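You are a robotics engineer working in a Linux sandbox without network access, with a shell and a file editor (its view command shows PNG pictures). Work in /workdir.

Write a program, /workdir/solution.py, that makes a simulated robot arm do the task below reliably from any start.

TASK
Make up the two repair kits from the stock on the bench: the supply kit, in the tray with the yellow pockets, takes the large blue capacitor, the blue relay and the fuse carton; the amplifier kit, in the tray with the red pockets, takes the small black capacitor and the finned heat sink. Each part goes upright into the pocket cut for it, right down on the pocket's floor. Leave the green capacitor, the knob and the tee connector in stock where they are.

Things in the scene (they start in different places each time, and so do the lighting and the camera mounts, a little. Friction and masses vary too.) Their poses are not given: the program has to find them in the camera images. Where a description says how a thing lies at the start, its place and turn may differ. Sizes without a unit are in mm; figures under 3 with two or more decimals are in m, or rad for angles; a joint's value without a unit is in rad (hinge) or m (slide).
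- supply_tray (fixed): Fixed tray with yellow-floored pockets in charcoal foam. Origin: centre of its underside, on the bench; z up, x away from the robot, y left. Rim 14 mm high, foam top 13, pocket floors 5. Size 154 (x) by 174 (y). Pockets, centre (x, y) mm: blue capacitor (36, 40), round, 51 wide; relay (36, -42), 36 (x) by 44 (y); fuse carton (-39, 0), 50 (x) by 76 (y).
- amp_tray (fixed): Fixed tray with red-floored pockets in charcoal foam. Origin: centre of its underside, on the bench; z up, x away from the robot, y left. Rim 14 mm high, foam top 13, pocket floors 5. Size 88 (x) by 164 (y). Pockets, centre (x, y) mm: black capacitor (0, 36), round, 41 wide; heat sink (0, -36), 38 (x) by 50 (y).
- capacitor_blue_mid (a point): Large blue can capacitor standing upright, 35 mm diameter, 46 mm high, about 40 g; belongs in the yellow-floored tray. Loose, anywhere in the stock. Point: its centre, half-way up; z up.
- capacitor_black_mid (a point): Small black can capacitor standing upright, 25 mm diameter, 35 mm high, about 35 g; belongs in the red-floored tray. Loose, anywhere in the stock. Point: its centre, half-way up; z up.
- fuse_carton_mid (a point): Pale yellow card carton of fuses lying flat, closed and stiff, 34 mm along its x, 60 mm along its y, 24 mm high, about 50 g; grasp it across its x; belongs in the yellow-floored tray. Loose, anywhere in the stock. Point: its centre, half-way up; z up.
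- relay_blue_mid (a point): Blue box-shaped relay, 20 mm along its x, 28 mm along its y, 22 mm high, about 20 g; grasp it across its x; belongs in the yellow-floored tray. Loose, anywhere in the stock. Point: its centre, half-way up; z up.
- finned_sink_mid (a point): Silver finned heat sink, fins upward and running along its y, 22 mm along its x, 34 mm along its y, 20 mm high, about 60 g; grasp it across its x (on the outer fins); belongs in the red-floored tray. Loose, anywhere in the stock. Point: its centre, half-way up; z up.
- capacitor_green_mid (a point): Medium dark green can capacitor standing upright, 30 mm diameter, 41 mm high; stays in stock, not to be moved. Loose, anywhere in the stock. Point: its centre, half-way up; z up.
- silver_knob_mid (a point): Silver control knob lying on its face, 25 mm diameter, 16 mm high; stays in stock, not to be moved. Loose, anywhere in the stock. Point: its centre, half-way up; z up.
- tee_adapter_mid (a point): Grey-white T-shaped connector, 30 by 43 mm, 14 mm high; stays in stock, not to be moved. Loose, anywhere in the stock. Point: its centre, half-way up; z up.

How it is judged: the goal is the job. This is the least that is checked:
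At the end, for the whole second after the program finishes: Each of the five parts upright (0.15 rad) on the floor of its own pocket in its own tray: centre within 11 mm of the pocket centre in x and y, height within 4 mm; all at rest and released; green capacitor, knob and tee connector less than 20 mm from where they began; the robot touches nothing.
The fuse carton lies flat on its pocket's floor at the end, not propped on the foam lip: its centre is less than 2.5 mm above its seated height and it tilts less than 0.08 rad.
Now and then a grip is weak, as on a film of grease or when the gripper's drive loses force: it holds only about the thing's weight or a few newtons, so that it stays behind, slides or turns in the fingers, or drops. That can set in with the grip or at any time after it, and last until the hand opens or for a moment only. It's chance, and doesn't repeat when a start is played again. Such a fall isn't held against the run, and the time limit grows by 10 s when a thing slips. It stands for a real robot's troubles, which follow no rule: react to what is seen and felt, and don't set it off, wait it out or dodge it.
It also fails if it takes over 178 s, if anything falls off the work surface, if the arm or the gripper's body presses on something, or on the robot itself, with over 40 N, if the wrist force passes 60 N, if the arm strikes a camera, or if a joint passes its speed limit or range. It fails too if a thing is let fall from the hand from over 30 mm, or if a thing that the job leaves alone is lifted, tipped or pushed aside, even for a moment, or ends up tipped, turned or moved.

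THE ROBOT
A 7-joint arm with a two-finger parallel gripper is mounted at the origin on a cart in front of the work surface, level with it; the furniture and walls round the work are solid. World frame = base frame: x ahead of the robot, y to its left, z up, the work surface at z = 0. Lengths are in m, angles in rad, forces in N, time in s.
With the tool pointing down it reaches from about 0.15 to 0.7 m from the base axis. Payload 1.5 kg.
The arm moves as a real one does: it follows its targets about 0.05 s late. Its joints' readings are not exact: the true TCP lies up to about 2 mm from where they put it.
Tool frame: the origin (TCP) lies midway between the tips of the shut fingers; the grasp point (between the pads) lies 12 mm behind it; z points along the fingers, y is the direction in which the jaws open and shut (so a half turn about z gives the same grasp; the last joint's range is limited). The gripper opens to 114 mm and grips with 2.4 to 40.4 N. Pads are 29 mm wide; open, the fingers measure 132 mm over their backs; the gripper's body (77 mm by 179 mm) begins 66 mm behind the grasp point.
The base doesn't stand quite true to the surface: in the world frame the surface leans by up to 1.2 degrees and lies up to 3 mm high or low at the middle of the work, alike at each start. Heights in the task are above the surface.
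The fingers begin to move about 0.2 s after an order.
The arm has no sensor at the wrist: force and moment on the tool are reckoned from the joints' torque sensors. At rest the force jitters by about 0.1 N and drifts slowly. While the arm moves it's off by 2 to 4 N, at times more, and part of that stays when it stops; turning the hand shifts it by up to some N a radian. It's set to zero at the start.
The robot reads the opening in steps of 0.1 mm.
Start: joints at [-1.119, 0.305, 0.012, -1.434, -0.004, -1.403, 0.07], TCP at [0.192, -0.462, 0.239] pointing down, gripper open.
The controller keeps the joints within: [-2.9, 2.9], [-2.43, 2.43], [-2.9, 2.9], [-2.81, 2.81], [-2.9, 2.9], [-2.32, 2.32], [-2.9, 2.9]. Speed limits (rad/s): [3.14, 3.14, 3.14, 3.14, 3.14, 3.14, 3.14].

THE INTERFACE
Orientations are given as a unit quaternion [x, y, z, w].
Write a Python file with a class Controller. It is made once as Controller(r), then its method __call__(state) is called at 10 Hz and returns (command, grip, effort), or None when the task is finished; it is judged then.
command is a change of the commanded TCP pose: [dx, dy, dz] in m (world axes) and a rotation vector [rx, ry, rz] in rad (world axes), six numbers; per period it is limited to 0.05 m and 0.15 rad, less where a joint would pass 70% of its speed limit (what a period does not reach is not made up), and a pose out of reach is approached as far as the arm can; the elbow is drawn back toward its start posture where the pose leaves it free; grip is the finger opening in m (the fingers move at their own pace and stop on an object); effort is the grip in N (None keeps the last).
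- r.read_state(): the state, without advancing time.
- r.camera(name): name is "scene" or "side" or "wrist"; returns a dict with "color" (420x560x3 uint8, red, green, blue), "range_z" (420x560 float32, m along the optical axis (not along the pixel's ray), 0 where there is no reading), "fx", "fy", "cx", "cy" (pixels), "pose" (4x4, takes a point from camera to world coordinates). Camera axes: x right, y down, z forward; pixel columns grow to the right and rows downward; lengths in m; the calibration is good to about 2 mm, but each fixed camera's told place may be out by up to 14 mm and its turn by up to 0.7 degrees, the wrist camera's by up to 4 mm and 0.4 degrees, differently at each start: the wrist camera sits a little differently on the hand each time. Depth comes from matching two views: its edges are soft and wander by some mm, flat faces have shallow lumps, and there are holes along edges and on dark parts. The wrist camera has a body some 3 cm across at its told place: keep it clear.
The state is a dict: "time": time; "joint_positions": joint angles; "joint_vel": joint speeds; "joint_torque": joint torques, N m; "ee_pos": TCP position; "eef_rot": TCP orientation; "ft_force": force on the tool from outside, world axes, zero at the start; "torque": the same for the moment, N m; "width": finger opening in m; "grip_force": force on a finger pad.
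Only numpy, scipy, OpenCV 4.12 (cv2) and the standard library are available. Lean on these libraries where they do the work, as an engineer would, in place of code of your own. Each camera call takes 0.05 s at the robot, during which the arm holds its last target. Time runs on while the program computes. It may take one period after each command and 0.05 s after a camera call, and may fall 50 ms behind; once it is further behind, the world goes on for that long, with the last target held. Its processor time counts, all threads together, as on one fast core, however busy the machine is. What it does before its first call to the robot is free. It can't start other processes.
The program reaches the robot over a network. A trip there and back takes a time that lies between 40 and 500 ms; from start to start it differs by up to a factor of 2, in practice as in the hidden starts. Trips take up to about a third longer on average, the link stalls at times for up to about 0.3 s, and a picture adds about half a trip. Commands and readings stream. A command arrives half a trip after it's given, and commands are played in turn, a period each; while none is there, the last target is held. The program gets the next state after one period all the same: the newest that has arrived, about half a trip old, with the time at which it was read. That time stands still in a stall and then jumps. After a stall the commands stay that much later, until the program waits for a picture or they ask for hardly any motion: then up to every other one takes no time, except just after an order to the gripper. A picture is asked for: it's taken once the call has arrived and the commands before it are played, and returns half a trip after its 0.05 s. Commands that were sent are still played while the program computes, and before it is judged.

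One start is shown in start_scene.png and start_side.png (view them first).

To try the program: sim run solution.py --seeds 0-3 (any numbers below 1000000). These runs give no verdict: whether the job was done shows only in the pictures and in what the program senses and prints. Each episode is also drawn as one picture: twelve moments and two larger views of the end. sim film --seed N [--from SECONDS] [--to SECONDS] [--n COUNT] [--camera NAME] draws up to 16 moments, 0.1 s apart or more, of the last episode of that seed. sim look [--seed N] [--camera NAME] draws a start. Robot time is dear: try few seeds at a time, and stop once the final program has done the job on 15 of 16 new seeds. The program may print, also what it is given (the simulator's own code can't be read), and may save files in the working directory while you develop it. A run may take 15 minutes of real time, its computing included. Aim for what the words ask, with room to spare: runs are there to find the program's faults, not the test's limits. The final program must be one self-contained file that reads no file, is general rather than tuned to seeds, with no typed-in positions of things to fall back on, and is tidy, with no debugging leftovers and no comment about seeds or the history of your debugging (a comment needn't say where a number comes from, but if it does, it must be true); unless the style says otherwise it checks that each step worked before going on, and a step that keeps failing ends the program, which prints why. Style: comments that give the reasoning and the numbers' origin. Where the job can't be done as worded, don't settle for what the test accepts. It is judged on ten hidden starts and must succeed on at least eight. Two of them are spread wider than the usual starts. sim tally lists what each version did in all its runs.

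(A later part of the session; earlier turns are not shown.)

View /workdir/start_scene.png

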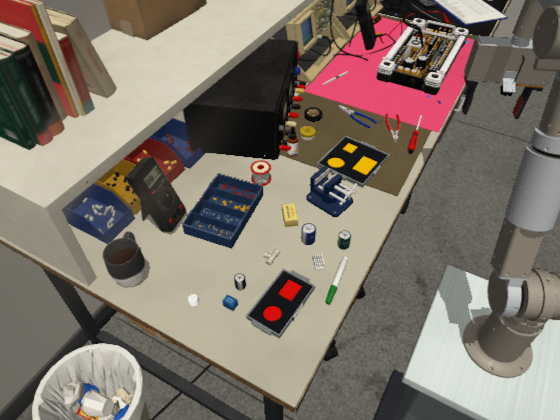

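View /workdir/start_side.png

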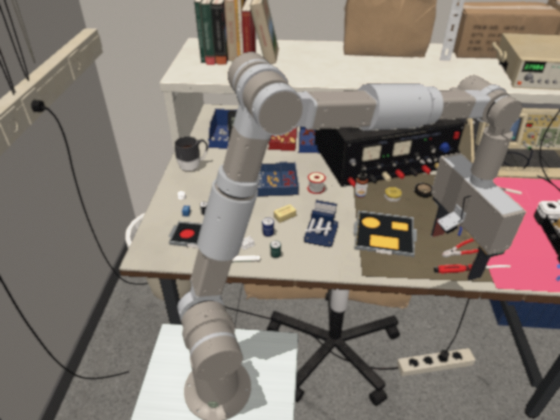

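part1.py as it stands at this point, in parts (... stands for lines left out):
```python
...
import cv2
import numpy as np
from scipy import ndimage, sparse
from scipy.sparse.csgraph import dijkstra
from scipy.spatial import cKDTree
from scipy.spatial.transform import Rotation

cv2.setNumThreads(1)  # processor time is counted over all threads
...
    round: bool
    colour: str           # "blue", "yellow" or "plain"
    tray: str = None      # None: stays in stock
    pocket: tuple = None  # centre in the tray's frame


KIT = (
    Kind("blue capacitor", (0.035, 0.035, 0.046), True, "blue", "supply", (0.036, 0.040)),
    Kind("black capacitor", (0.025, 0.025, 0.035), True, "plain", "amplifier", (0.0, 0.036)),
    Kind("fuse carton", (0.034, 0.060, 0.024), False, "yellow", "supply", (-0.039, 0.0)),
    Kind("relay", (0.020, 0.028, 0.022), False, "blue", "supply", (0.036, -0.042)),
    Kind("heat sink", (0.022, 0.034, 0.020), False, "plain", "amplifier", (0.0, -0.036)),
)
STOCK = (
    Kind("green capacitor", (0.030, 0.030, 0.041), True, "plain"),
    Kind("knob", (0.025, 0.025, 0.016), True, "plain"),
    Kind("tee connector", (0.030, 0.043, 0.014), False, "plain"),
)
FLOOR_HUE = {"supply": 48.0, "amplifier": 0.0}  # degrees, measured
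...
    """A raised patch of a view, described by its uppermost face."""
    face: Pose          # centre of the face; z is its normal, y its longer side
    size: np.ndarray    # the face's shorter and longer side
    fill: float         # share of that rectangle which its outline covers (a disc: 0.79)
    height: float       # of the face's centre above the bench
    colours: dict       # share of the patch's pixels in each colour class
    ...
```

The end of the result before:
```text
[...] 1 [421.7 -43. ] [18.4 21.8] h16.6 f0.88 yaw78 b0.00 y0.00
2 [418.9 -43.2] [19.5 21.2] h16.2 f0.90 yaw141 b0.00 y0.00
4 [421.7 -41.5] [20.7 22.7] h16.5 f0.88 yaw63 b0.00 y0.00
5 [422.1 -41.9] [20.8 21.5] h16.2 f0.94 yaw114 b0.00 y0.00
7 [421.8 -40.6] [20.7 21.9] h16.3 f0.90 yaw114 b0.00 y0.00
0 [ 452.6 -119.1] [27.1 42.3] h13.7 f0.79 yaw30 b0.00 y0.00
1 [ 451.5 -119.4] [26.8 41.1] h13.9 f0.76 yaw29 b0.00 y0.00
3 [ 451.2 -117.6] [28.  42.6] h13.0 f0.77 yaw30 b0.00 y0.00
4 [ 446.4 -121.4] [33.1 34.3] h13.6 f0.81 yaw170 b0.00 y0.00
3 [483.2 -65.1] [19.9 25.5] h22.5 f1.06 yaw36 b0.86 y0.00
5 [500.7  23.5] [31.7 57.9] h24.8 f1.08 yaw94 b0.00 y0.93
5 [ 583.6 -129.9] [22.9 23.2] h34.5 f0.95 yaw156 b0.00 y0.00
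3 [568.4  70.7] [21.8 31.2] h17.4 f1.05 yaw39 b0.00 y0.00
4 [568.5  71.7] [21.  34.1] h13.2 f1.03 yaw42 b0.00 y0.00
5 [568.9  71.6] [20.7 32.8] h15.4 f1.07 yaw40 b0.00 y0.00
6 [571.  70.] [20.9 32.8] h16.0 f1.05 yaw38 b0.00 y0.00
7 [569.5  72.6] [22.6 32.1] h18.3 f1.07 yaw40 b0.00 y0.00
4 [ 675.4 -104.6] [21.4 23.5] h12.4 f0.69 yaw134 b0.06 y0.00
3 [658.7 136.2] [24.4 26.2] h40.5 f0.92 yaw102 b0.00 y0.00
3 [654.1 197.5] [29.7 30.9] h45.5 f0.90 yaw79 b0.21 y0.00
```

```bash
cd /workdir; python3 - <<'E'
s=open('part1.py').read()
s=s.replace('''    pocket: tuple = None  # centre in the tray's frame
''','''    pocket: tuple = None  # centre in the tray's frame
    finned: bool = False  # fins blur in the depth picture: the top reads 2 to 7 mm low
    fill: float = None    # see Thing; None: that of a disc or a rectangle
''')
s=s.replace('"amplifier", (0.0, -0.036)),','"amplifier", (0.0, -0.036), finned=True),')
s=s.replace('0.014), False, "plain")','0.014), False, "plain", fill=0.78)')
s=s.replace("# share of that rectangle which its outline covers (a disc: 0.79)","# outline's area over that rectangle's; measured: discs 0.92, boxes 1.05")
s=s.replace("from scipy.sparse.csgraph","from scipy.optimize import linear_sum_assignment\nfrom scipy.sparse.csgraph").replace("from scipy.spatial import cKDTree\n","")
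open('part1.py','w').write(s)
E
cat > part2.py <<'E'

def mismatch(thing, kind, support=0.0, up=2):
    """Squared deviations, in units of their measured scatter, of a thing from a kind of part.

    The part is taken to rest at height `support` (None: unknown) with its axis `up` vertical.
    Soft edges make a disc read 3.5 mm small and a rectangle 1 mm.
    """
    face = np.sort(np.delete(kind.size, up)) - 0.001
    fill = kind.fill or 1.05
    if kind.round and up == 2:
        face, fill = face - 0.0025, 0.92
    elif kind.round:  # a lying can shows the chord 5 mm under its crest
        face[0] = 2 * np.sqrt(0.005 * (kind.size[0] - 0.005))
    cost = (((thing.size - face) / 0.002) ** 2).sum() + ((thing.fill - fill) / 0.07) ** 2
    if support is not None:
        low, scatter = (0.004, 0.0025) if kind.finned and up != 0 else (0.0, 0.0012)
        cost += ((thing.height - support + low - kind.size[up]) / scatter) ** 2
    for colour, share in thing.colours.items():
        # From above, a standing can may show nothing but its bare metal lid.
        missing = colour == kind.colour and share < 0.2 and not kind.round
        foreign = colour != kind.colour and share > 0.4
        cost += 20 * (missing or foreign)
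    return cost


MATCH_LIMIT = 30  # true matches score under 10


def identify(things):
    """Pair each kind with the thing that suits it best, judged over all views of that thing."""
    groups = []
    for thing in things:
        for group in groups:
            if np.linalg.norm(group[0].face.pos[:2] - thing.face.pos[:2]) < 0.015:
                group.append(thing)
                break
        else:
            groups.append([thing])
    if not groups:
        return {}
    kinds = KIT + STOCK
    cost = np.array([[np.percentile([mismatch(thing, kind) for thing in group], 30, method="nearest")
                      for group in groups] for kind in kinds])
    pairs = zip(*linear_sum_assignment(np.minimum(cost, MATCH_LIMIT)))
    return {kinds[i]: min(groups[j], key=lambda thing: mismatch(thing, kinds[i]))
            for i, j in pairs if cost[i, j] < MATCH_LIMIT}


def pose_in_hand(view, where, kind, expected, mount):
    """Measure the held part's pose in the tool frame; None if it is not seen there.

    Flat pads leave it free only to slide in the x-z plane and to turn about y. In that plane
    every part is a rectangle, of which the camera sees two sides.
    """
    jaw = np.argmax(abs(expected.rot.as_matrix()[1]))
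    free = [i for i in range(3) if i != jaw]
    size = np.array(kind.size)[free]
    x, y, z = np.moveaxis(view.in_tool, -1, 0)
    strip = 0.004 if kind.round else kind.size[jaw] / 2 - 0.003
    points = view.in_tool[where & view.trusted & (abs(y) < strip) & (abs(x) < 0.05) & (abs(z + 0.01) < 0.045)]
    if len(points) < 100:
        return None
    points = points[::1 + len(points) // 800]
    fits = []
    for angle in np.arange(-0.9, 0.91, 0.015):
        rot = turn("y", angle) * expected.rot
        axes = rot.as_matrix()[:, free]
        axes = axes * np.sign((mount.pos - expected.pos) @ axes)  # facing the camera
        along = points @ axes
        faces = np.percentile(along, 97, axis=0)
        inside = faces - along
        misfit = np.minimum(abs(inside).min(axis=1), 0.004) + np.maximum(inside - size, 0).sum(axis=1)
        fits.append((misfit.mean(), Pose(axes @ (faces - size / 2), rot)))
    return min(fits, key=lambda fit: fit[0])[1]


# ------------------------------------------------------------------------------ planning

FINGER_HALF_WIDTH = 0.0145
FINGER_THICKNESS = 0.009  # (132 - 114) / 2
BODY_START = 0.078        # behind the tips: 66 + 12
HAND_BOXES = (
    ((-0.0385, -0.0895, -0.20), (0.0385, 0.0895, -BODY_START)),  # gripper body
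    ((0.0, -0.025, -0.20), (0.102, 0.025, -0.143)),              # camera, 20 mm round its told place
    ((-0.055, -0.055, -0.38), (0.055, 0.055, -0.20)),            # wrist, judged from pictures
)
TRAVEL_Z = 0.125    # empty hand: tips well over the tallest thing among the parts (81 mm, measured)
TIP_HEIGHT = 0.011  # over the part's underside; in the pocket the tips stay 3 mm over the foam
CARRY_GAP = 0.015   # between a carried part and whatever it passes over
RIM_HEIGHT = 0.014


def wrist_strain(tool):
    """Largest share of its usable range that the reach or a wrist joint needs for this pose.

    The elbow is taken to point up. Link lengths were fitted to the robot's joint and TCP
    readings. Joint 6 is kept bent, away from the wrist's singular posture.
    """
    shoulder_z, upper, fore, hand = 0.202, 0.438, 0.372, 0.319
    wrist = tool.pos - hand * tool.axis(2) - shoulder_z * UP
    reach = np.linalg.norm(wrist)
    if reach > 0.99 * (upper + fore):
        return np.inf
    slope = np.arccos(wrist[2] / reach) + np.arccos((reach**2 + fore**2 - upper**2) / (2 * reach * fore))
    forearm = turn("z", np.arctan2(wrist[1], wrist[0])) * turn("y", slope)
    q5, bend, q7 = (forearm.inv() * tool.rot * turn("z", np.pi)).as_euler("ZYZ")
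    return max(abs(q5) / 1.6, abs(bend - 1.3) / 0.92, abs(q7) / 2.5)


def hand_clearance(tool, opening, points):
    """Least distance from the points to the fingers and to the rest of the hand."""
    local = tool.inv().apply(points)
    reach = opening / 2 + FINGER_THICKNESS
    fingers = box_distance(local, (-FINGER_HALF_WIDTH, -reach, -BODY_START), (FINGER_HALF_WIDTH, reach, 0))
    rest = min(box_distance(local, *box).min(initial=1.0) for box in HAND_BOXES)
    return fingers.min(initial=1.0), rest


def half_height(kind, rot):
    """From the part's centre down to its lowest point."""
    return abs(rot.as_matrix()[2]) @ kind.size / 2


class Bench:
    """What is known of the bench: fixed obstacles as points, and the poses of parts and trays."""

    CORNER = np.array([0.15, -0.75])  # the grid covers the arm's reach ahead of the base
    CELL = 0.002
    SHAPE = (400, 750)
    COARSE = 5  # cells per route-planning cell

    def __init__(self, views, tall_points, parts, trays):
        self.parts, self.trays = parts, trays
        self.plane = np.median([view.bench for view in views], axis=0)
        raised = thin_out(np.vstack([view.points[view.valid & (view.height > 0.004)] for view in views]),
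                          self.CELL)
        for kind in KIT:  # these will move; 6 mm covers the disagreement between views
            half = np.array(kind.size[:2]) / 2
            raised = raised[box_distance(parts[kind].inv().apply(raised)[:, :2], -half, half) > 0.006]
        self.fixed = thin_out(np.vstack([raised, tall_points]), 0.004)
        self.fixed_map = self._rasterise(np.vstack([raised, tall_points]))
        seen = np.zeros(self.SHAPE, np.uint8)
        for view in views:
            seen[self._cells(view.points[view.valid & (view.height > -0.005)][::2])] = 1
        surface = ndimage.binary_fill_holes(cv2.morphologyEx(seen, cv2.MORPH_CLOSE, disc(15)))
        self.to_edge = self._coarse(ndimage.distance_transform_edt(surface) * self.CELL)
        self.centres = self.CORNER + (np.dstack(np.indices(self.to_edge.shape)) + 0.5) * self.CELL * self.COARSE

    def z(self, points):
        return points[..., :2] @ self.plane[:2] + self.plane[2]

    def _cells(self, points, scale=1):
        index = np.clip(((points[..., :2] - self.CORNER) / self.CELL).astype(int), 0, np.array(self.SHAPE) - 1)
        return index[..., 0] // scale, index[..., 1] // scale

    def _rasterise(self, points):
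        heights = np.zeros(self.SHAPE, np.float32)
        np.maximum.at(heights, self._cells(points), (points[:, 2] - self.z(points)).astype(np.float32))
        return heights

    def _coarse(self, grid):
        rows, columns = np.array(self.SHAPE) // self.COARSE
        return grid.reshape(rows, self.COARSE, columns, self.COARSE).max(axis=(1, 3))

    def _other_parts(self, kind):
        """Points 3 mm or so apart on the surfaces of all parts but this one."""
        clouds = []
        for other, pose in self.parts.items():
            if other is not kind:
                grid = np.stack(np.meshgrid(*[np.linspace(-1, 1, int(side / 0.003) + 1) for side in other.size]), -1)
                shell = grid[abs(grid).max(axis=-1) == 1]
                if other.round:
                    shell[:, :2] /= np.maximum(np.linalg.norm(shell[:, :2], axis=1, keepdims=True), 1)
                clouds.append(pose.apply(shell * other.size / 2))
        return np.vstack(clouds)

    def obstacles(self, kind, place, leaning=False):
        """Points that the hand could meet while it handles this part at this place."""
        points = np.vstack([self.fixed, self._other_parts(kind)])
        distance = np.linalg.norm(points[:, :2] - place[:2], axis=1)
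        if leaning:
            return points[distance < np.minimum(0.12 + 2 * points[:, 2], 0.40)]
        return points[(distance < 0.065) | ((distance < 0.14) & (points[:, 2] > 0.07))]

    def height_map(self, kind):
        return np.maximum(self.fixed_map, self._rasterise(self._other_parts(kind)))

    def unexplained(self, view, kind):
        """Pixels that stand over everything known but this part, allowing 4 mm of misalignment."""
        known = cv2.dilate(self.height_map(kind), disc(5))[self._cells(view.points)]
        return view.height > np.maximum(known + 0.003, 0.008)

    def support(self, thing):
        """Height of the fixed surface under the middle of a thing."""
        middle = (thing.points + thing.face.pos) / 2
        return float(np.median(cv2.dilate(self.fixed_map, disc(3))[self._cells(middle)]))

    def _carry_heights(self, kind):
        """For each coarse cell, how high the carried part's underside must be."""
        heights = self._coarse(self.height_map(kind))
        # Part and fingers lie within 35 mm of the tool's axis, body and camera within 105 mm.
        under_part = np.maximum(cv2.dilate(heights, disc(9)), RIM_HEIGHT)
        under_body = cv2.dilate(heights, disc(23)) - BODY_START
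        return np.maximum(under_part, under_body) + CARRY_GAP

    def route(self, kind, start, goal):
        """Way for the underside of a carried part, as points (x, y, z).

        A part can slip at any time. So the way stays low, going round tall things rather than
        over them, and keeps off the other parts and the bench's edge.
        """
        needed = self._carry_heights(kind)
        cost = 1 + 150 * (needed - needed.min()) + 150 * np.maximum(0.09 - self.to_edge, 0)
        for other, pose in self.parts.items():
            if other is not kind:
                distance = np.linalg.norm(self.centres - pose.pos[:2], axis=-1)
                cost += (100 if other.tray else 400) * np.maximum(0.07 - distance, 0)
        node = np.arange(cost.size).reshape(cost.shape)
        links = [(node[1:], node[:-1], 1), (node[:, 1:], node[:, :-1], 1),
                 (node[1:, 1:], node[:-1, :-1], 2**0.5), (node[1:, :-1], node[:-1, 1:], 2**0.5)]
        graph = sum(sparse.csr_matrix(((cost.flat[a] + cost.flat[b]).ravel() * length, (a.ravel(), b.ravel())),
                                      shape=(cost.size,) * 2) for a, b, length in links)
        first, last = (node[self._cells(point, self.COARSE)] for point in (start, goal))
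        toward_goal = dijkstra(graph, directed=False, indices=last, return_predecessors=True)[1]
        chain = [first]
        while chain[-1] != last:
            chain.append(toward_goal[chain[-1]])
        way = np.vstack([[start[:2]] * 7, self.centres.reshape(-1, 2)[chain[1:-1]], [goal[:2]] * 7])
        way = ndimage.gaussian_filter1d(way, 1.5, axis=0, mode="nearest")
        # Climb ahead of an obstacle and sink after it, at a slope of 1 in 2.
        along = np.append(0, np.cumsum(np.linalg.norm(np.diff(way, axis=0), axis=1)))
        heights = (needed[self._cells(way, self.COARSE)] - abs(along[:, None] - along) / 2).max(axis=1)
        return np.column_stack([way, heights + self.z(way)])

    def free_spots(self, kind, near, count=5):
        """A few patches of bare bench to put a part on, the roomy and near ones first."""
        bare = (self._coarse(self.height_map(kind)) < 0.006) & (self.to_edge > 0.03)
        room = ndimage.distance_transform_edt(bare) * self.CELL * self.COARSE
        merit = np.minimum(room, 0.07) - 0.1 * np.linalg.norm(self.centres - near[:2], axis=-1)
        merit[(room < 0.04) | (np.linalg.norm(self.centres, axis=-1) > 0.68)] = -np.inf
        spots = []
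        while len(spots) < count and merit.max() > -np.inf:
            spot = self.centres.reshape(-1, 2)[np.argmax(merit)]
            spots.append(np.append(spot, self.z(spot)))
            merit[np.linalg.norm(self.centres - spot, axis=-1) < 0.08] = -np.inf
        return spots


# -------------------------------------------------------------------------------- motion

FULL_OPENING = 0.114
GRIP_FORCE = 25.0  # ample for 60 g, and all five parts are stiff


class Arm:
    """Keeps track of the commanded pose and turns moves into commands."""

    def __init__(self, robot):
        self.robot = robot
        self.state = None
        self.target = None
        self.opening = FULL_OPENING
        self.told_mount = self.mount = None

    @property
    def pose(self):
        return Pose(np.array(self.state["ee_pos"]), Rotation.from_quat(self.state["eef_rot"]))

    @property
    def force(self):
        return np.array(self.state["ft_force"])

    def wait(self, seconds):
        """Hold still, by the robot's clock, so that a stalled link cannot cut the wait short."""
        end = self.state["time"] + seconds - PERIOD / 2
        while self.state["time"] < end:
            yield np.zeros(6)

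    def calibrate(self):
        """Take over the pose once the arm has come to rest, and find the camera's true mount."""
        yield from self.wait(0.8)
        self.target = self.pose
        picture = self.robot.camera("wrist")
        self.told_mount = self.pose.inv() * camera_pose(picture)
        self.mount = Pose(self.told_mount.pos - mount_error(picture, self.told_mount), self.told_mount.rot)

    def look(self):
        """A picture is taken after the commands before it; two idle ones let the swaying fade."""
        yield np.zeros(6)
        yield np.zeros(6)
        picture = self.robot.camera("wrist")
        self.state = self.robot.read_state()
        return View(picture, camera_pose(picture) * self.told_mount.inv(), self.mount)

    def step(self, pose):
        command = np.append(pose.pos - self.target.pos, (pose.rot * self.target.rot.inv()).as_rotvec())
        self.target = pose
        return command

    def move(self, *poses, speed=0.3, turn_rate=1.2, until=lambda: False):
        """Pass through the poses; True if `until` stopped the move.

        Yaw and pitch are interpolated as angles about "straight ahead", so the last joint never
        takes the way through its limit. Averaging over 0.5 s makes starts, corners and stops
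        gentle. The default speeds use about half the joints' speed limit.
        """
        flip = turn("x", np.pi)
        nodes = np.array([np.append(pose.pos, (pose.rot * flip).as_euler("ZYX")) for pose in (self.target, *poses)])
        legs = np.diff(nodes, axis=0)
        times = np.append(0, np.cumsum(np.maximum(np.linalg.norm(legs[:, :3], axis=1) / speed,
                                                  np.linalg.norm(legs[:, 3:], axis=1) / turn_rate) + 1e-6))
        ticks = np.arange(-3, np.ceil(times[-1] / PERIOD) + 5) * PERIOD
        window = np.array([1, 2, 3, 2, 1]) / 9
        track = [np.convolve(np.interp(ticks, times, column), window, "valid") for column in nodes.T]
        for node in np.transpose(track):
            if until():
                return True
            yield self.step(Pose(node[:3], Rotation.from_euler("ZYX", node[3:]) * flip))
        return False

    def arrive(self):
        """Wait until the readings are within 1 mm of the target.

        The controller drops what a period cannot reach. If the arm stays off, the command is
        therefore rebased on the readings and the rest of the way is asked for again.
        """
        goal = self.target
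        for _ in range(3):
            for command in self.wait(1.5):
                error = self.pose.inv() * goal
                if np.linalg.norm(error.pos) < 0.001 and error.rot.magnitude() < 0.015:
                    return
                yield command
            self.target = self.pose
            if np.linalg.norm(self.force) > 20:  # twice the worst drift measured
                break
            yield from self.move(goal, speed=0.05)
        raise StepFailed("the arm does not get to its target")

    def resting_force(self):
        """The force estimate drifts with every move, so contact is judged against a fresh mean."""
        readings = [self.force]
        for command in self.wait(0.2):
            yield command
            readings.append(self.force)
        return np.mean(readings, axis=0)

    def open(self, opening):
        self.opening = opening
        for command in self.wait(2.5):
            if abs(self.state["width"] - opening) < 0.002:
                return
            yield command
        raise StepFailed("the fingers do not reach their opening")

    def close(self):
        """Shut the fingers and wait until they have stopped."""
        start, self.opening = self.state["width"], 0.0
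        width, since = start, self.state["time"]
        for command in self.wait(3.0):
            if abs(self.state["width"] - width) > 0.0003:
                width, since = self.state["width"], self.state["time"]
            elif width < start - 0.002 and self.state["time"] - since > 0.15:
                return
            yield command

E
cat > part3.py <<'E'

# ------------------------------------------------------------------------------ sequence

class Controller:
    MAX_TRIES = 5  # per part

    def __init__(self, r):
        self.robot = r
        self.arm = Arm(r)
        self.bench = None
        self.held = None        # pose of the part in the tool frame, while there is one
        self.held_width = None
        self.job = self.run()

    def __call__(self, state):
        self.arm.state = state
        command = next(self.job, None)
        return None if command is None else (command, self.arm.opening, GRIP_FORCE)

    def report(self, text):
        print(f"{self.arm.state['time']:6.1f} s  {text}")

    def run(self):
        try:
            yield from self.survey()
            tries = dict.fromkeys(KIT, 0)
            todo = list(KIT)
            while todo:
                kind = min(todo, key=self.effort_for)
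                while not (yield from self.attempt(kind)):
                    tries[kind] += 1
                    if tries[kind] == self.MAX_TRIES:
                        raise StepFailed(f"the {kind.name} is not in its pocket after {self.MAX_TRIES} tries")
                todo.remove(kind)
                if not todo:
                    todo = yield from self.inspect_kits()
            self.report("both kits are complete")
        except StepFailed as failure:
            self.report(f"stopped: {failure}")

    def effort_for(self, kind):
        """Nearest part first, but a hemmed-in one waits: its neighbour may be taken away."""
        pose = self.bench.parts[kind]
        return np.linalg.norm(pose.pos - self.arm.target.pos) + (self.plan_grasp(kind)[2] < 0.004)

    # -- finding things

    def travel(self, goal):
        """Move the empty hand, crossing over at travel height."""
        here = self.arm.target
        if np.linalg.norm(goal.pos[:2] - here.pos[:2]) < 0.02 and (here.rot.inv() * goal.rot).magnitude() < 0.3:
            yield from self.arm.move(goal)
        else:
            yield from self.arm.move(here.at_height(max(here.pos[2], TRAVEL_Z)),
                                     goal.at_height(max(goal.pos[2], TRAVEL_Z)), goal)

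    def survey(self):
        """Sweep the bench within reach. From 0.26 m a view covers about 0.55 by 0.25 m."""
        yield from self.arm.calibrate()
        # The sweep passes below the top of the furniture behind the work; the scene camera adds it.
        scene = self.robot.camera("scene")
        points, trusted = back_project(scene)
        points = camera_pose(scene).apply(points[~grow(~trusted, 1)])
        tall = points[(abs(points[:, 0] - 0.8) < 0.15) & (abs(points[:, 2] - 0.28) < 0.16)]

        views, things, trays = [], [], {}
        sweep = [(0.46, -0.36), (0.60, -0.30), (0.60, -0.06), (0.61, 0.18), (0.42, 0.18), (0.42, -0.06)]
        between = [(0.51, -0.18), (0.51, 0.06), (0.51, 0.30), (0.35, 0.30), (0.35, 0.05), (0.36, -0.25),
                   (0.42, -0.50), (0.53, -0.42), (0.66, 0.05)]
        for x, y in sweep + between:
            yield from self.arm.move(Pose(np.array([x, y, 0.26]), pointing_down(0.0)))
            view = yield from self.arm.look()
            views.append(view)
            things += standing_things(view)
            for tray in FLOOR_HUE:
                if pose := find_tray(view, tray):
                    trays.setdefault(tray, []).append(pose)
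            found = identify(things)
            missing = [kind.name for kind in KIT if kind not in found]
            missing += [f"{tray} tray" for tray in FLOOR_HUE if tray not in trays]
            if len(views) >= len(sweep) and not missing:
                break
        else:
            raise StepFailed("not found: " + ", ".join(missing))
        parts = {kind: thing.face.raised(kind.size[2] / 2 - thing.height) for kind, thing in found.items()}
        trays = {tray: Pose(np.mean([pose.pos for pose in poses], axis=0),
                            Rotation.concatenate([pose.rot for pose in poses]).mean())
                 for tray, poses in trays.items()}
        self.bench = Bench(views, tall, parts, trays)

    def spot(self, view, kind, within):
        """Update the part's pose from this view; False if it is not seen near its last place."""
        border = grow(view.hidden, 1)
        fits = []
        for mask in blobs(self.bench.unexplained(view, kind) & ~view.hidden, 150, 30000):
            away = np.linalg.norm(view.points[mask].mean(axis=0)[:2] - self.bench.parts[kind].pos[:2])
            if away > within or (mask & border).sum() > 10:
                continue
            if thing := describe(view, mask, cone_of_normals(0.7)):
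                if kind.finned and thing.face.tilt < 0.25:  # within the fins' noise: take it as level
                    thing = describe(view, mask, UP[None])
                support = self.bench.support(thing) if thing.face.tilt < 0.1 else None
                fits += [(mismatch(thing, kind, support, up) + 2 * (up != 2), up, thing, support)
                         for up in ((2, 0) if kind.round else (2, 0, 1))]
        cost, up, thing, support = min(fits, key=lambda fit: fit[0], default=(np.inf,) * 4)
        if cost > MATCH_LIMIT:
            return False
        face = thing.face
        if kind.finned and up == 2 and support is not None:
            face = face.raised(support + kind.size[2] - thing.height)
        if up != 2:
            raise StepFailed("lying")
        self.bench.parts[kind] = Pose(face.pos - face.axis(2) * kind.size[up] / 2, face.rot)
        return True

    def locate(self, kind):
        """Look at the part from right above; if it is not there, search round about."""
        for _ in range(3):
            place = self.bench.parts[kind].pos
            grasp = self.plan_grasp(kind)[0]
            above = Pose(place, pointing_down(grasp.yaw if grasp else 0.0)).at_height(TRAVEL_Z)
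            self.arm.opening = 0.08  # wide enough not to hide the part
            yield from self.travel(above)
            if self.spot((yield from self.arm.look()), kind, within=0.15):
                if np.linalg.norm(self.bench.parts[kind].pos[:2] - place[:2]) < 0.04:
                    return
                continue
            self.arm.opening = FULL_OPENING
            for shift in ((0.0, 0.0), (0.0, 0.18), (0.0, -0.18), (-0.12, 0.0), (0.12, 0.0)):
                xy = place[:2] + shift
                xy *= np.clip(np.linalg.norm(xy), 0.36, 0.66) / np.linalg.norm(xy)
                yield from self.travel(Pose(np.append(xy, 0.26), pointing_down(0.0)))
                if self.spot((yield from self.arm.look()), kind, within=0.5):
                    break
            else:
                break
        raise StepFailed("it is not to be seen")

    def seat(self, kind):
        """The part's pose when it stands in the middle of its pocket."""
        return self.bench.trays[kind.tray] * Pose(np.array([*kind.pocket, kind.size[2] / 2]), Rotation.identity())

    def is_seated(self, kind):
        """A part propped on the 8 mm lip has its centre 4 mm high and tilts 0.13 rad or more."""
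        error = self.seat(kind).inv() * self.bench.parts[kind]
        return abs(error.pos[:2]).max() < POCKET_PLAY and abs(error.pos[2]) < 0.003 and error.tilt < 0.08

    def inspect_kits(self):
        """Look over both trays once more; returns the parts that are not seated."""
        faulty = []
        self.arm.opening = FULL_OPENING
        here = self.arm.target.pos
        for tray, pose in sorted(self.bench.trays.items(), key=lambda item: np.linalg.norm(item[1].pos - here)):
            yield from self.travel(Pose(pose.pos - [0.02, 0, 0], pointing_down(0.0)).at_height(0.15))
            view = yield from self.arm.look()
            faulty += [kind for kind in KIT
                       if kind.tray == tray and not (self.spot(view, kind, 0.03) and self.is_seated(kind))]
        return faulty

    # -- one part

    def attempt(self, kind):
        """One try at getting the part into its pocket; True if it is seen seated there."""
        try:
            yield from self.locate(kind)
            if not self.is_seated(kind):
                yield from self.pick(kind)
                seat = self.seat(kind)
                turns = np.linspace(0, 2 * np.pi, 24 if kind.round else 2, endpoint=False)
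                yield from self.put(kind, [Pose(seat.pos, turn("z", angle) * seat.rot) for angle in turns])
                view = yield from self.arm.look()
                if not (self.spot(view, kind, 0.05) and self.is_seated(kind)):
                    raise StepFailed("it is not seen seated in its pocket")
            self.report(f"{kind.name}: seated")
            return True
        except StepFailed as failure:
            self.report(f"{kind.name}: {failure}")
            yield from self.empty_hand(kind)
            return False

    def plan_grasp(self, kind):
        """Tool pose, opening and room to spare of the best grasp; the pose is None if none is in reach."""
        part = self.bench.parts[kind]
        points = self.bench.obstacles(kind, part.pos)
        width = kind.size[0]
        yaws = part.yaw + np.pi / 2 + np.linspace(0, 2 * np.pi, 24 if kind.round else 2, endpoint=False)
        shifts = (0.0,) if kind.round else (0.0, -0.006, 0.006)
        # A higher grasp may clear a low neighbour, as long as the pads cover 8 mm of the part.
        tips = [tip for tip in (TIP_HEIGHT, 0.016, 0.022) if tip <= kind.size[2] - 0.008]
        best = (-np.inf, None, None, -np.inf)
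        for yaw in wrap(yaws):
            for shift in shifts:
                for tip in tips:
                    tool = Pose(part.pos + shift * part.axis(1), pointing_down(yaw)).raised(tip - kind.size[2] / 2)
                    strain = wrist_strain(tool)
                    if strain > 1:
                        continue
                    penalty = (0.25 * abs(shift) + 0.2 * (tip - TIP_HEIGHT) + 0.001 * strain
                               + 0.0003 * abs(yaw - self.arm.target.yaw))
                    for gap in (0.009, 0.006, 0.004, 0.003):
                        if gap - penalty <= best[0]:
                            break
                        room = min(gap, *hand_clearance(tool, width + 2 * gap, points))
                        if room - penalty > best[0]:
                            best = (room - penalty, tool, width + 2 * gap, room)
        return best[1:]

    def pick(self, kind):
        arm = self.arm
        part = self.bench.parts[kind]
        grasp, opening, room = self.plan_grasp(kind)
        if room < 0.001:
            raise StepFailed("there is no room for the hand to grasp it")
        arm.opening = opening
        yield from arm.move(grasp.at_height(TRAVEL_Z - 0.02))
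        yield from arm.open(opening)
        # Slowly for the stretch on which a finger could land on the part or a neighbour.
        yield from arm.move(grasp.raised(kind.size[2] - TIP_HEIGHT + 0.008), speed=0.15)
        yield from arm.arrive()
        rest = arm.force
        if (yield from arm.move(grasp, speed=0.05, until=lambda: (arm.force - rest)[2] > 10)):
            raise StepFailed("the fingers met something on the way down")
        yield from arm.close()
        self.held_width = arm.state["width"]
        if abs(self.held_width - kind.size[0]) > 0.004:
            raise StepFailed(f"the fingers closed to {1000 * self.held_width:.0f} mm")
        self.held = self.squared_up(kind, grasp.inv() * part)
        yield from arm.move(grasp.raised(RIM_HEIGHT + CARRY_GAP), speed=0.08)
        yield from self.check_hold(kind)

    @staticmethod
    def squared_up(kind, held):
        """Pose in the hand once the pads have centred the part and turned it flat against them."""
        axes = held.rot.as_matrix()
        jaw = np.array([0.0, 1.0, 0.0])
        top = unit(axes[:, 2] * [1, 0, 1])
        if kind.round or abs(axes[1, 0]) > abs(axes[1, 1]):
            return Pose(held.pos * [1, 0, 1], frame(np.cross(top, jaw), top))
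        return Pose(held.pos * [1, 0, 1], frame(jaw, top))

    def lost_hold(self):
        return self.arm.state["width"] < self.held_width - 0.006

    def note_drop(self, kind):
        self.bench.parts[kind] = (self.arm.pose * self.held).at_height(kind.size[2] / 2)
        self.held = None
        raise StepFailed("it slipped out of the fingers")

    def check_hold(self, kind):
        view = yield from self.arm.look()
        if self.lost_hold():
            self.note_drop(kind)
        held = pose_in_hand(view, self.bench.unexplained(view, kind), kind, self.held, self.arm.mount)
        if held is None:
            raise StepFailed("it is not seen between the fingers")
        self.held = held

    def plan_put(self, kind, options):
        """Of the given poses for the held part, the one that leaves the hand most room."""
        best = (-np.inf, None)
        for goal in options:
            tool = goal * self.held.inv()
            strain = wrist_strain(tool)
            if strain > 1:
                continue
            penalty = 0.001 * strain + 0.0005 * abs(tool.yaw - self.arm.target.yaw)
            points = self.bench.obstacles(kind, goal.pos, leaning=tool.tilt < np.pi - 0.2)
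            fingers, rest = hand_clearance(tool, self.held_width + 0.012, points)
            merit = min(fingers, 0.002) + min(rest, 0.015) - penalty
            if fingers > -0.002 and rest > 0.002 and merit > best[0]:
                best = (merit, goal)
        if best[1] is None:
            raise StepFailed("as it lies in the fingers, the hand has no room to put it there")
        return best[1]

    def carry(self, kind, goal):
        """Take the held part to just over `goal`, turning it on the way."""
        arm = self.arm
        start = arm.target * self.held
        way = self.bench.route(kind, start.pos, goal.pos)
        flip = turn("x", np.pi)
        first, last = ((tool.rot * flip).as_euler("ZYX") for tool in (arm.target, goal * self.held.inv()))
        along = np.append(0, np.cumsum(np.linalg.norm(np.diff(way, axis=0), axis=1) + 1e-6))
        poses = []
        for point, share in zip(way, along / along[-1]):
            rot = Rotation.from_euler("ZYX", first + share * (last - first)) * flip * self.held.rot
            poses.append(Pose(point, rot).raised(half_height(kind, rot)) * self.held.inv())
        # A part that lands at 0.2 m/s has a quarter of the energy that it takes to tip it over.
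        if (yield from arm.move(*poses, speed=0.2, turn_rate=1.0, until=self.lost_hold)):
            self.note_drop(kind)

    def put(self, kind, options):
        """Carry the held part to one of the poses, stand it there and let go."""
        goal = self.plan_put(kind, options)
        yield from self.carry(kind, goal)
        yield from self.check_hold(kind)
        tool = self.plan_put(kind, [goal]) * self.held.inv()
        height = yield from self.touch_down(kind, tool)
        yield from self.let_go(kind)

    def touch_down(self, kind, tool):
        """Lower the part until it bears on something; returns how far above `tool` that was."""
        arm = self.arm
        yield from arm.move(tool.raised(POCKET_DEPTH + 0.004), speed=0.08)
        yield from arm.arrive()
        rest = yield from arm.resting_force()

        def stop():
            return (arm.force - rest)[2] > 4 or self.lost_hold()

        yield from arm.move(tool.raised(0.002), speed=0.015, until=stop)
        yield from arm.move(tool.raised(-0.003), speed=0.005, until=stop)
        yield from arm.wait(0.3)
        if self.lost_hold():
            self.note_drop(kind)
        return arm.pose.pos[2] - tool.pos[2]

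    def let_go(self, kind):
        """Open a little, so as not to touch the neighbours, and back off along the fingers."""
        arm = self.arm
        if self.held:
            self.bench.parts[kind] = arm.pose * self.held
            self.held = None
        yield from arm.open(max(arm.opening, arm.state["width"] + 0.012))
        clear = Pose(arm.target.apply([0, 0, -0.05]), arm.target.rot)
        yield from arm.move(clear, clear.at_height(max(clear.pos[2], TRAVEL_Z)), speed=0.2)
        yield from arm.open(0.08)

    def empty_hand(self, kind):
        if self.held and not self.lost_hold():
            part = self.arm.target * self.held
            yield from self.put(kind, [Pose(spot, part.rot).raised(half_height(kind, part.rot))
                                       for spot in self.bench.free_spots(kind, part.pos)])
        elif self.arm.target.pos[2] < TRAVEL_Z - 0.001:
            yield from self.let_go(kind)
E
cat > devtail.py <<'E'

# ---- development wrapper
import pickle, time, os
np.set_printoptions(linewidth=200,suppress=True,precision=1)
_C=Controller
class _R:
    def __init__(s,r): s.r=r; s.pics=[]
    def read_state(s): return s.r.read_state()
    def camera(s,n):
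        c=s.r.camera(n); c['t']=s.r.read_state()['time']; c['n']=n; s.pics.append(c); return c
class Controller(_C):
    def __init__(s,r):
        super().__init__(_R(r)); s.log=[]; s.notes=[]; s.id='%d'%(time.time()*1e4%1e8)
    def note(s,*a): s.notes.append('%6.1f '%s.arm.state['time']+' '.join(str(x) for x in a))
    def report(s,t):
        s.note('##',t)
        if not t.endswith(': seated'): super().report(t)
    def __call__(s,st):
        try: o=super().__call__(st)
        except Exception:
            import traceback; print(traceback.format_exc()); o=None
        s.log.append((st,None if s.arm.target is None else s.arm.target.pos,s.arm.opening))
        if o is None or (st['time']>175 and not hasattr(s,'saved')):
            s.saved=1; print('log',s.id)
            open('/workdir/d/r_%s.txt'%s.id,'w').write('\n'.join(s.notes)+'\n')
            pickle.dump((s.log,s.robot.pics),open('/workdir/d/r_%s.pkl'%s.id,'wb'))
        return o
    def survey(s):
        yield from super().survey()
        s.note('survey',len(s.robot.pics),[(k.name[:7],(p.pos*1e3).round().tolist()) for k,p in s.bench.parts.items()],[(p.pos*1e3).round(1).tolist() for p in s.bench.trays.values()])
    def spot(s,v,k,within):
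        o=s.bench.parts[k].pos; r=super().spot(v,k,within); p=s.bench.parts[k]
        e=s.seat(k).inv()*p
        s.note('spot pic',len(s.robot.pics)-1,k.name,r,p.pos*1e3,'moved',(p.pos-o)*1e3,'tilt %.2f'%p.tilt,*(('SEAT',e.pos*1e3,'yaw %.2f'%(0 if k.round else wrap(e.yaw,np.pi))) if abs(e.pos).max()<.03 else ())); return r
    def pick(s,k):
        g=s.plan_grasp(k); s.note('grasp',k.name,*[x if not isinstance(x,Pose) else 'yaw %.2f lean %.2f'%(x.yaw,np.pi-x.tilt) for x in g]); yield from super().pick(k)
    def check_hold(s,k):
        o=s.held; r=yield from super().check_hold(k); h=s.held
        s.note('hold pic',len(s.robot.pics)-1,k.name,h.pos*1e3,'d',(h.pos-o.pos)*1e3,'ang %.2f'%(h.rot*o.rot.inv()).as_rotvec()[1],'w %.1f F %.1f'%(s.arm.state['width']*1e3,s.arm.state['grip_force'])); return r
    def touch_down(s,k,*a):
        h=yield from super().touch_down(k,*a); s.note('touch',k.name,'%.1f'%(h*1e3)); return h
E
cat > mk.sh <<'E'
cat part1.py part2.py part3.py > solution.py; cat solution.py devtail.py > dev.py
E
sh mk.sh; time sim run dev.py --seeds 0-2; tail -n 50 d/r_*.txt
```

```text
seed 0: stopped at 175.10 s: the program stopped with an error, or used up its computing time (175.1 s, 3.17 s of it while the program computed)
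  peaks (forces smoothed over 0.04 s; joint_speed as a share of its limit): {'wrist_N': 11.95, 'joint_speed': 0.43}
  printed:
    Traceback (most recent call last):
      File "/workdir/dev.py", line 1055, in __call__
        pickle.dump((s.log,s.robot.pics),open('/workdir/d/r_%s.pkl'%s.id,'wb'))
        ~~~~~~~~~~~^^^^^^^^^^^^^^^^^^^^^^^^^^^^^^^^^^^^^^^^^^^^^^^^^^^^^^^^^^^^
    OSError: [Errno 27] File too large
    log 79553894
seed 1: ran (108.25 s, 1.79 s of it while the program computed)
  peaks (forces smoothed over 0.04 s; joint_speed as a share of its limit): {'wrist_N': 9.94, 'joint_speed': 0.53}
  printed:
     106.8 s  both kits are complete
    log 79553887
seed 2: ran (71.85 s, 1.23 s of it while the program computed)
  peaks (forces smoothed over 0.04 s; joint_speed as a share of its limit): {'wrist_N': 12.2, 'joint_speed': 0.43}
  printed:
      66.1 s  heat sink: it is not seen seated in its pocket
      67.1 s  heat sink: there is no room for the hand to grasp it
      68.2 s  heat sink: there is no room for the hand to grasp it
      69.3 s  heat sink: there is no room for the hand to grasp it
      70.4 s  heat sink: there is no room for the hand to grasp it
      70.4 s  stopped: the heat sink is not in its pocket after 5 tries
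    log 79553888
seed 0 drawn, picture: /workdir/pics/film_15_0.png
seed 1 drawn, picture: /workdir/pics/film_15_1.png
seed 2 drawn, picture: /workdir/pics/film_15_2.png
3 run
==> d/r_79553887.txt <==
  12.1 survey 8 [('blue ca', [582.0, -89.0, 24.0]), ('black c', [529.0, 16.0, 18.0]), ('fuse ca', [517.0, 100.0, 14.0]), ('relay', [511.0, -123.0, 12.0]), ('heat si', [683.0, 173.0, 13.0]), ('green c', [574.0, -27.0, 22.0]), ('knob', [623.0, 214.0, 11.0]), ('tee con', [417.0, -99.0, 7.0])] [[485.1, -380.7, 4.5], [437.4, 230.8, 7.0]]
  14.0 spot pic 8 relay True [ 512.3 -123.1   11.5] moved [ 1.1  0.3 -0.3] tilt 0.00
  14.0 grasp relay yaw 0.84 lean 0.00 0.038 0.0072071183179832875
  20.8 hold pic 9 relay [-0.6  0.  -0. ] d [-0.6  0.  -0. ] ang -0.01 w 19.8 F 25.0
  24.1 hold pic 10 relay [-0.5  0.   0.1] d [0.1 0.  0.1] ang 0.02 w 19.8 F 25.0
  27.9 touch relay -0.1
  31.2 spot pic 11 relay True [ 528.7 -414.9   15.6] moved [-0.1  0.   0.1] tilt 0.00 SEAT [ 0.1 -0.   0. ] yaw 0.01
  31.2 ## relay: seated
  33.4 spot pic 12 blue capacitor True [582.6 -90.   23.3] moved [ 0.4 -0.7 -0.9] tilt 0.00
  33.4 grasp blue capacitor yaw -0.99 lean 0.00 0.053000000000000005 0.009
  38.3 hold pic 13 blue capacitor [ -0.2   0.  -12. ] d [-0.2  0.  -0. ] ang -0.01 w 34.5 F 25.0
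  41.2 hold pic 14 blue capacitor [ -0.1   0.  -12.1] d [ 0.1  0.  -0.1] ang 0.00 w 34.5 F 25.0
  45.2 touch blue capacitor -1.0
  48.1 spot pic 15 blue capacitor True [ 512.9 -335.4   26.7] moved [ 0.  -0.6  0.2] tilt 0.00 SEAT [ 0.1 -0.9 -0.8] yaw 0.00
  48.1 ## blue capacitor: seated
  50.2 spot pic 16 black capacitor True [531.8  16.9  17.8] moved [ 2.5  0.6 -0. ] tilt 0.05
  50.2 grasp black capacitor yaw -0.84 lean 0.00 0.043 0.009
  55.3 hold pic 17 black capacitor [ 0.2  0.  -1.7] d [ 0.2  0.  -0.2] ang 0.02 w 24.4 F 25.0
  58.1 hold pic 18 black capacitor [ 0.4  0.  -1.7] d [ 0.2  0.  -0. ] ang 0.00 w 24.4 F 25.0
  61.8 touch black capacitor -1.4
  64.8 spot pic 19 black capacitor True [438.7 266.1  23.2] moved [-0.5 -0.5  0.1] tilt 0.00 SEAT [-0.1 -0.7 -1.3] yaw 0.00
  64.8 ## black capacitor: seated
  66.5 spot pic 20 fuse carton True [516.9  99.9  13.6] moved [-0.2 -0.5 -0.3] tilt 0.00
  66.5 grasp fuse carton yaw -0.16 lean 0.00 0.052000000000000005 0.009
  71.3 hold pic 21 fuse carton [-0.1  0.  -1. ] d [-0.1  0.   0. ] ang 0.00 w 33.8 F 25.0
  76.7 hold pic 22 fuse carton [-0.3  0.  -0.9] d [-0.2  0.   0.1] ang 0.00 w 33.8 F 25.0
  80.4 touch fuse carton -0.7
  83.4 spot pic 23 fuse carton True [ 447.  -388.9   16.2] moved [-0.1 -0.3  0.4] tilt 0.00 SEAT [-0.  -0.5 -0.4] yaw -0.01
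  83.4 ## fuse carton: seated
  86.5 spot pic 24 heat sink True [685.  172.3  12.5] moved [ 2.  -0.8 -0.2] tilt 0.00
  86.5 grasp heat sink yaw -1.83 lean 0.00 0.039999999999999994 0.009
  91.3 hold pic 25 heat sink [0.2 0.  2.6] d [0.2 0.  1.6] ang -0.04 w 21.0 F 24.9
  93.8 hold pic 26 heat sink [-0.1  0.   2.4] d [-0.3  0.  -0.1] ang 0.09 w 21.0 F 24.9
  98.4 touch heat sink -2.4
 101.4 spot pic 27 heat sink True [436.1 195.5  17.3] moved [-0.   0.6  2.6] tilt 0.00 SEAT [0.1 0.7 0.2] yaw -0.01
 101.4 ## heat sink: seated
 103.7 spot pic 28 black capacitor True [438.  265.6  23.1] moved [-0.6 -0.5 -0.2] tilt 0.00 SEAT [-0.7 -1.2 -1.5] yaw 0.00
 103.7 spot pic 28 heat sink True [434.9 193.   17.4] moved [-1.2 -2.5  0.1] tilt 0.00 SEAT [-1.  -1.8  0.4] yaw -0.04
 106.8 spot pic 29 blue capacitor True [ 512.7 -335.7   26.7] moved [-0.2 -0.3 -0. ] tilt 0.00 SEAT [-0.2 -1.2 -0.8] yaw 0.00
 106.8 spot pic 29 fuse carton True [ 446.1 -388.9   16.3] moved [-0.8 -0.   0.1] tilt 0.00 SEAT [-0.9 -0.4 -0.2] yaw 0.01
 106.8 spot pic 29 relay True [ 527.4 -414.9   15.1] moved [-1.3 -0.  -0.5] tilt 0.00 SEAT [-1.2  0.2 -0.5] yaw 0.01
 106.8 ## both kits are complete

==> d/r_79553888.txt <==
  12.3 survey 8 [('blue ca', [654.0, 199.0, 26.0]), ('black c', [584.0, -131.0, 19.0]), ('fuse ca', [501.0, 22.0, 13.0]), ('relay', [482.0, -66.0, 13.0]), ('heat si', [569.0, 71.0, 13.0]), ('green c', [659.0, 137.0, 24.0]), ('knob', [420.0, -44.0, 10.0]), ('tee con', [451.0, -118.0, 7.0])] [[497.1, -377.7, 5.3], [415.6, 190.7, 7.2]]
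  14.1 spot pic 8 relay True [483.5 -64.2  11.8] moved [ 1.1  1.6 -0.9] tilt 0.00
  14.1 grasp relay yaw -0.99 lean 0.00 0.038 0.00594852756440162
  21.3 hold pic 9 relay [0.7 0.  0.1] d [0.7 0.  0.1] ang 0.00 w 19.8 F 25.0
  23.6 hold pic 10 relay [0.8 0.  0.1] d [0.1 0.  0. ] ang 0.00 w 19.8 F 25.0
  27.2 touch relay -1.1
  30.4 spot pic 11 relay True [442.6 143.4  17.6] moved [-0.6  0.7  0.5] tilt 0.00 SEAT [-0.7  0.5 -0.6] yaw 0.03
  30.4 ## relay: seated
  33.2 spot pic 12 fuse carton True [501.   23.2  13.5] moved [-0.4  0.9  0. ] tilt 0.00
  33.2 grasp fuse carton yaw 0.08 lean 0.00 0.052000000000000005 0.009
  38.1 hold pic 13 fuse carton [ 0.4  0.  -0.9] d [0.4 0.  0.1] ang 0.00 w 33.8 F 25.0
  40.6 hold pic 14 fuse carton [ 0.4  0.  -1. ] d [-0.   0.  -0.1] ang 0.00 w 33.8 F 25.0
  44.3 touch fuse carton -1.2
  47.3 spot pic 15 fuse carton True [377.3 198.3  18.3] moved [0.2 0.5 0.3] tilt 0.00 SEAT [-0.   0.4 -0.9] yaw 0.00
  47.3 ## fuse carton: seated
  50.2 spot pic 16 heat sink True [568.3  74.   11.5] moved [-0.6  3.3 -1.4] tilt 0.00
  50.2 grasp heat sink yaw -0.89 lean 0.00 0.039999999999999994 0.009
  55.1 hold pic 17 heat sink [1.2 0.  1.9] d [1.2 0.  0.9] ang 0.15 w 21.0 F 25.0
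  59.1 hold pic 18 heat sink [1.6 0.  1.4] d [ 0.4  0.  -0.5] ang -0.07 w 21.0 F 25.0
  63.1 touch heat sink -2.3
  66.1 spot pic 19 heat sink True [ 488.9 -412.1   11.8] moved [-1.   0.9 -1.2] tilt 0.00 SEAT [-1.1  0.7 -3.5] yaw -0.01
  66.1 ## heat sink: it is not seen seated in its pocket
  67.1 spot pic 20 heat sink True [ 489.1 -411.9   11.7] moved [ 0.1  0.2 -0.1] tilt 0.00 SEAT [-1.   0.9 -3.6] yaw -0.01
  67.1 grasp heat sink yaw -1.78 lean 0.00 0.027999999999999997 4.3632816296886034e-06
  67.1 ## heat sink: there is no room for the hand to grasp it
  68.2 spot pic 21 heat sink True [ 489.  -412.    11.8] moved [-0.1 -0.1  0. ] tilt 0.00 SEAT [-1.1  0.8 -3.6] yaw -0.01
  68.2 grasp heat sink yaw -1.78 lean 0.00 0.027999999999999997 1.8433922635268524e-05
  68.2 ## heat sink: there is no room for the hand to grasp it
  69.3 spot pic 22 heat sink True [ 488.9 -412.4   11.8] moved [-0.1 -0.4  0.1] tilt 0.00 SEAT [-1.1  0.4 -3.5] yaw 0.02
  69.3 grasp heat sink yaw -1.75 lean 0.00 0.027999999999999997 -2.265844620017582e-05
  69.3 ## heat sink: there is no room for the hand to grasp it
  70.4 spot pic 23 heat sink True [ 489.  -411.9   11.8] moved [ 0.1  0.4 -0. ] tilt 0.00 SEAT [-1.1  0.9 -3.5] yaw 0.02
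  70.4 grasp heat sink yaw -1.75 lean 0.00 0.027999999999999997 -5.242085333569124e-06
  70.4 ## heat sink: there is no room for the hand to grasp it
  70.4 ## stopped: the heat sink is not in its pocket after 5 tries

==> d/r_79553894.txt <==
 116.0 ## heat sink: seated
 118.3 spot pic 34 black capacitor True [ 500.2 -334.3   20.9] moved [-0.9  0.3  0. ] tilt 0.05 SEAT [-0.8  2.4 -0.2] yaw 0.00
 118.3 spot pic 34 heat sink True [ 507.1 -405.9   10.3] moved [-2.2 -1.  -0.9] tilt 0.00 SEAT [-1.4  2.5 -3.3] yaw 0.03
 121.3 spot pic 35 blue capacitor True [542.9 235.9  28.7] moved [ 0.2  0.3 -0. ] tilt 0.00 SEAT [-0.4  1.3 -0.5] yaw 0.00
 121.3 spot pic 35 fuse carton True [460.  213.5  18.5] moved [-0.2  0.2 -0.1] tilt 0.00 SEAT [-1.6  1.9  0.3] yaw 0.00
 121.3 spot pic 35 relay True [524.2 156.7  17.1] moved [0.1 0.1 0.1] tilt 0.00 SEAT [-1.8  1.9 -0.1] yaw -0.02
 124.4 spot pic 36 heat sink True [ 509.4 -404.6   11.1] moved [2.2 1.3 0.9] tilt 0.00 SEAT [ 1.   3.5 -2.4] yaw 0.00
 124.4 ## heat sink: seated
 126.6 spot pic 37 black capacitor True [ 501.2 -334.4   20.8] moved [ 1.  -0.1 -0. ] tilt 0.00 SEAT [ 0.1  2.2 -0.2] yaw 0.00
 126.6 spot pic 37 heat sink True [ 507.3 -405.7   10.3] moved [-2.  -1.2 -0.9] tilt 0.00 SEAT [-1.2  2.6 -3.3] yaw 0.03
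 129.6 spot pic 38 blue capacitor True [542.6 236.   28.8] moved [-0.3  0.   0. ] tilt 0.00 SEAT [-0.6  1.3 -0.4] yaw 0.00
 129.6 spot pic 38 fuse carton True [460.1 213.3  18.5] moved [ 0.1 -0.2 -0. ] tilt 0.00 SEAT [-1.5  1.7  0.3] yaw 0.00
 129.6 spot pic 38 relay True [524.2 156.4  17.1] moved [-0.  -0.3 -0.1] tilt 0.00 SEAT [-1.8  1.6 -0.2] yaw 0.00
 132.7 spot pic 39 heat sink True [ 509.3 -404.5   11.1] moved [2.  1.2 0.8] tilt 0.00 SEAT [ 0.9  3.6 -2.4] yaw 0.03
 132.7 ## heat sink: seated
 134.8 spot pic 40 black capacitor True [ 500.8 -334.8   20.9] moved [-0.4 -0.4  0.1] tilt 0.00 SEAT [-0.3  1.8 -0.1] yaw 0.00
 134.8 spot pic 40 heat sink True [ 507.4 -405.8   10.3] moved [-1.9 -1.3 -0.8] tilt 0.00 SEAT [-1.1  2.5 -3.3] yaw 0.03
 137.8 spot pic 41 blue capacitor True [542.7 235.8  28.8] moved [ 0.1 -0.2  0. ] tilt 0.00 SEAT [-0.5  1.1 -0.4] yaw 0.00
 137.8 spot pic 41 fuse carton True [459.9 213.3  18.5] moved [-0.2  0.   0. ] tilt 0.00 SEAT [-1.7  1.7  0.3] yaw 0.00
 137.8 spot pic 41 relay True [524.3 157.   17. ] moved [ 0.1  0.6 -0. ] tilt 0.00 SEAT [-1.8  2.2 -0.2] yaw 0.00
 141.0 spot pic 42 heat sink True [ 509.3 -404.4   11.1] moved [1.9 1.5 0.8] tilt 0.00 SEAT [ 0.9  3.7 -2.4] yaw 0.03
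 141.0 ## heat sink: seated
 143.2 spot pic 43 black capacitor True [ 500.7 -334.5   20.9] moved [-0.1  0.3 -0.1] tilt 0.00 SEAT [-0.3  2.1 -0.2] yaw 0.00
 143.2 spot pic 43 heat sink True [ 507.3 -405.9   10.3] moved [-2.  -1.5 -0.8] tilt 0.00 SEAT [-1.2  2.5 -3.3] yaw 0.03
 146.1 spot pic 44 blue capacitor True [542.6 236.   28.8] moved [-0.1  0.2  0.1] tilt 0.00 SEAT [-0.6  1.3 -0.4] yaw 0.00
 146.1 spot pic 44 fuse carton True [460.1 213.3  18.5] moved [ 0.2 -0.   0. ] tilt 0.00 SEAT [-1.5  1.7  0.3] yaw 0.00
 146.1 spot pic 44 relay True [524.3 156.5  17. ] moved [-0.  -0.4 -0. ] tilt 0.00 SEAT [-1.7  1.8 -0.2] yaw 0.03
 149.2 spot pic 45 heat sink True [ 509.6 -404.6   11.1] moved [2.3 1.3 0.8] tilt 0.00 SEAT [ 1.2  3.5 -2.4] yaw 0.00
 149.2 ## heat sink: seated
 151.4 spot pic 46 black capacitor True [ 500.9 -334.4   21. ] moved [0.2 0.1 0.2] tilt 0.00 SEAT [-0.1  2.2  0. ] yaw 0.00
 151.4 spot pic 46 heat sink True [ 507.2 -405.8   10.3] moved [-2.4 -1.2 -0.8] tilt 0.00 SEAT [-1.3  2.5 -3.2] yaw 0.00
 154.4 spot pic 47 blue capacitor True [542.8 235.7  28.9] moved [ 0.2 -0.2  0.1] tilt 0.00 SEAT [-0.3  1.1 -0.3] yaw 0.00
 154.4 spot pic 47 fuse carton True [459.9 213.5  18.5] moved [-0.2  0.1 -0. ] tilt 0.00 SEAT [-1.7  1.8  0.3] yaw 0.00
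 154.4 spot pic 47 relay True [524.2 156.5  17. ] moved [-0.1 -0.1  0. ] tilt 0.00 SEAT [-1.8  1.7 -0.2] yaw 0.00
 157.6 spot pic 48 heat sink True [ 509.3 -404.4   11.1] moved [2.  1.4 0.8] tilt 0.00 SEAT [ 0.9  3.7 -2.4] yaw 0.00
 157.6 ## heat sink: seated
 159.9 spot pic 49 black capacitor True [ 500.9 -334.5   20.9] moved [-0.  -0.  -0.2] tilt 0.00 SEAT [-0.2  2.2 -0.1] yaw 0.00
 159.9 spot pic 49 heat sink True [ 507.3 -405.9   10.2] moved [-2.  -1.5 -0.9] tilt 0.00 SEAT [-1.2  2.4 -3.3] yaw 0.03
 162.9 spot pic 50 blue capacitor True [542.8 236.2  28.8] moved [-0.   0.5 -0.1] tilt 0.00 SEAT [-0.5  1.5 -0.4] yaw 0.00
 162.9 spot pic 50 fuse carton True [460.2 213.6  18.6] moved [0.2 0.1 0.1] tilt 0.00 SEAT [-1.5  2.   0.4] yaw 0.00
 162.9 spot pic 50 relay True [524.2 156.5  17.1] moved [-0.   0.   0.1] tilt 0.00 SEAT [-1.8  1.7 -0.1] yaw -0.02
 166.1 spot pic 51 heat sink True [ 509.6 -404.8   11.1] moved [2.3 1.1 0.8] tilt 0.00 SEAT [ 1.2  3.3 -2.4] yaw 0.03
 166.1 ## heat sink: seated
 168.3 spot pic 52 black capacitor True [ 501.2 -333.9   20.9] moved [0.3 0.5 0. ] tilt 0.05 SEAT [ 0.2  2.6 -0.1] yaw 0.00
 168.3 spot pic 52 heat sink True [ 507.4 -405.8   10.3] moved [-2.2 -1.  -0.8] tilt 0.00 SEAT [-1.1  2.5 -3.3] yaw 0.03
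 171.5 spot pic 53 blue capacitor True [542.7 235.8  28.8] moved [-0.1 -0.4 -0. ] tilt 0.00 SEAT [-0.5  1.2 -0.4] yaw 0.00
 171.5 spot pic 53 fuse carton True [460.2 213.7  18.6] moved [ 0.   0.1 -0. ] tilt 0.00 SEAT [-1.5  2.1  0.4] yaw 0.00
 171.5 spot pic 53 relay True [524.2 156.4  17.1] moved [-0.1 -0.1  0. ] tilt 0.00 SEAT [-1.8  1.6 -0.1] yaw 0.00
 174.6 spot pic 54 heat sink True [ 509.4 -404.5   11.1] moved [2.  1.3 0.8] tilt 0.00 SEAT [ 1.   3.7 -2.5] yaw 0.00
 174.6 ## heat sink: seated

real	2m55.601s
user	0m0.031s
sys	0m0.008s
```

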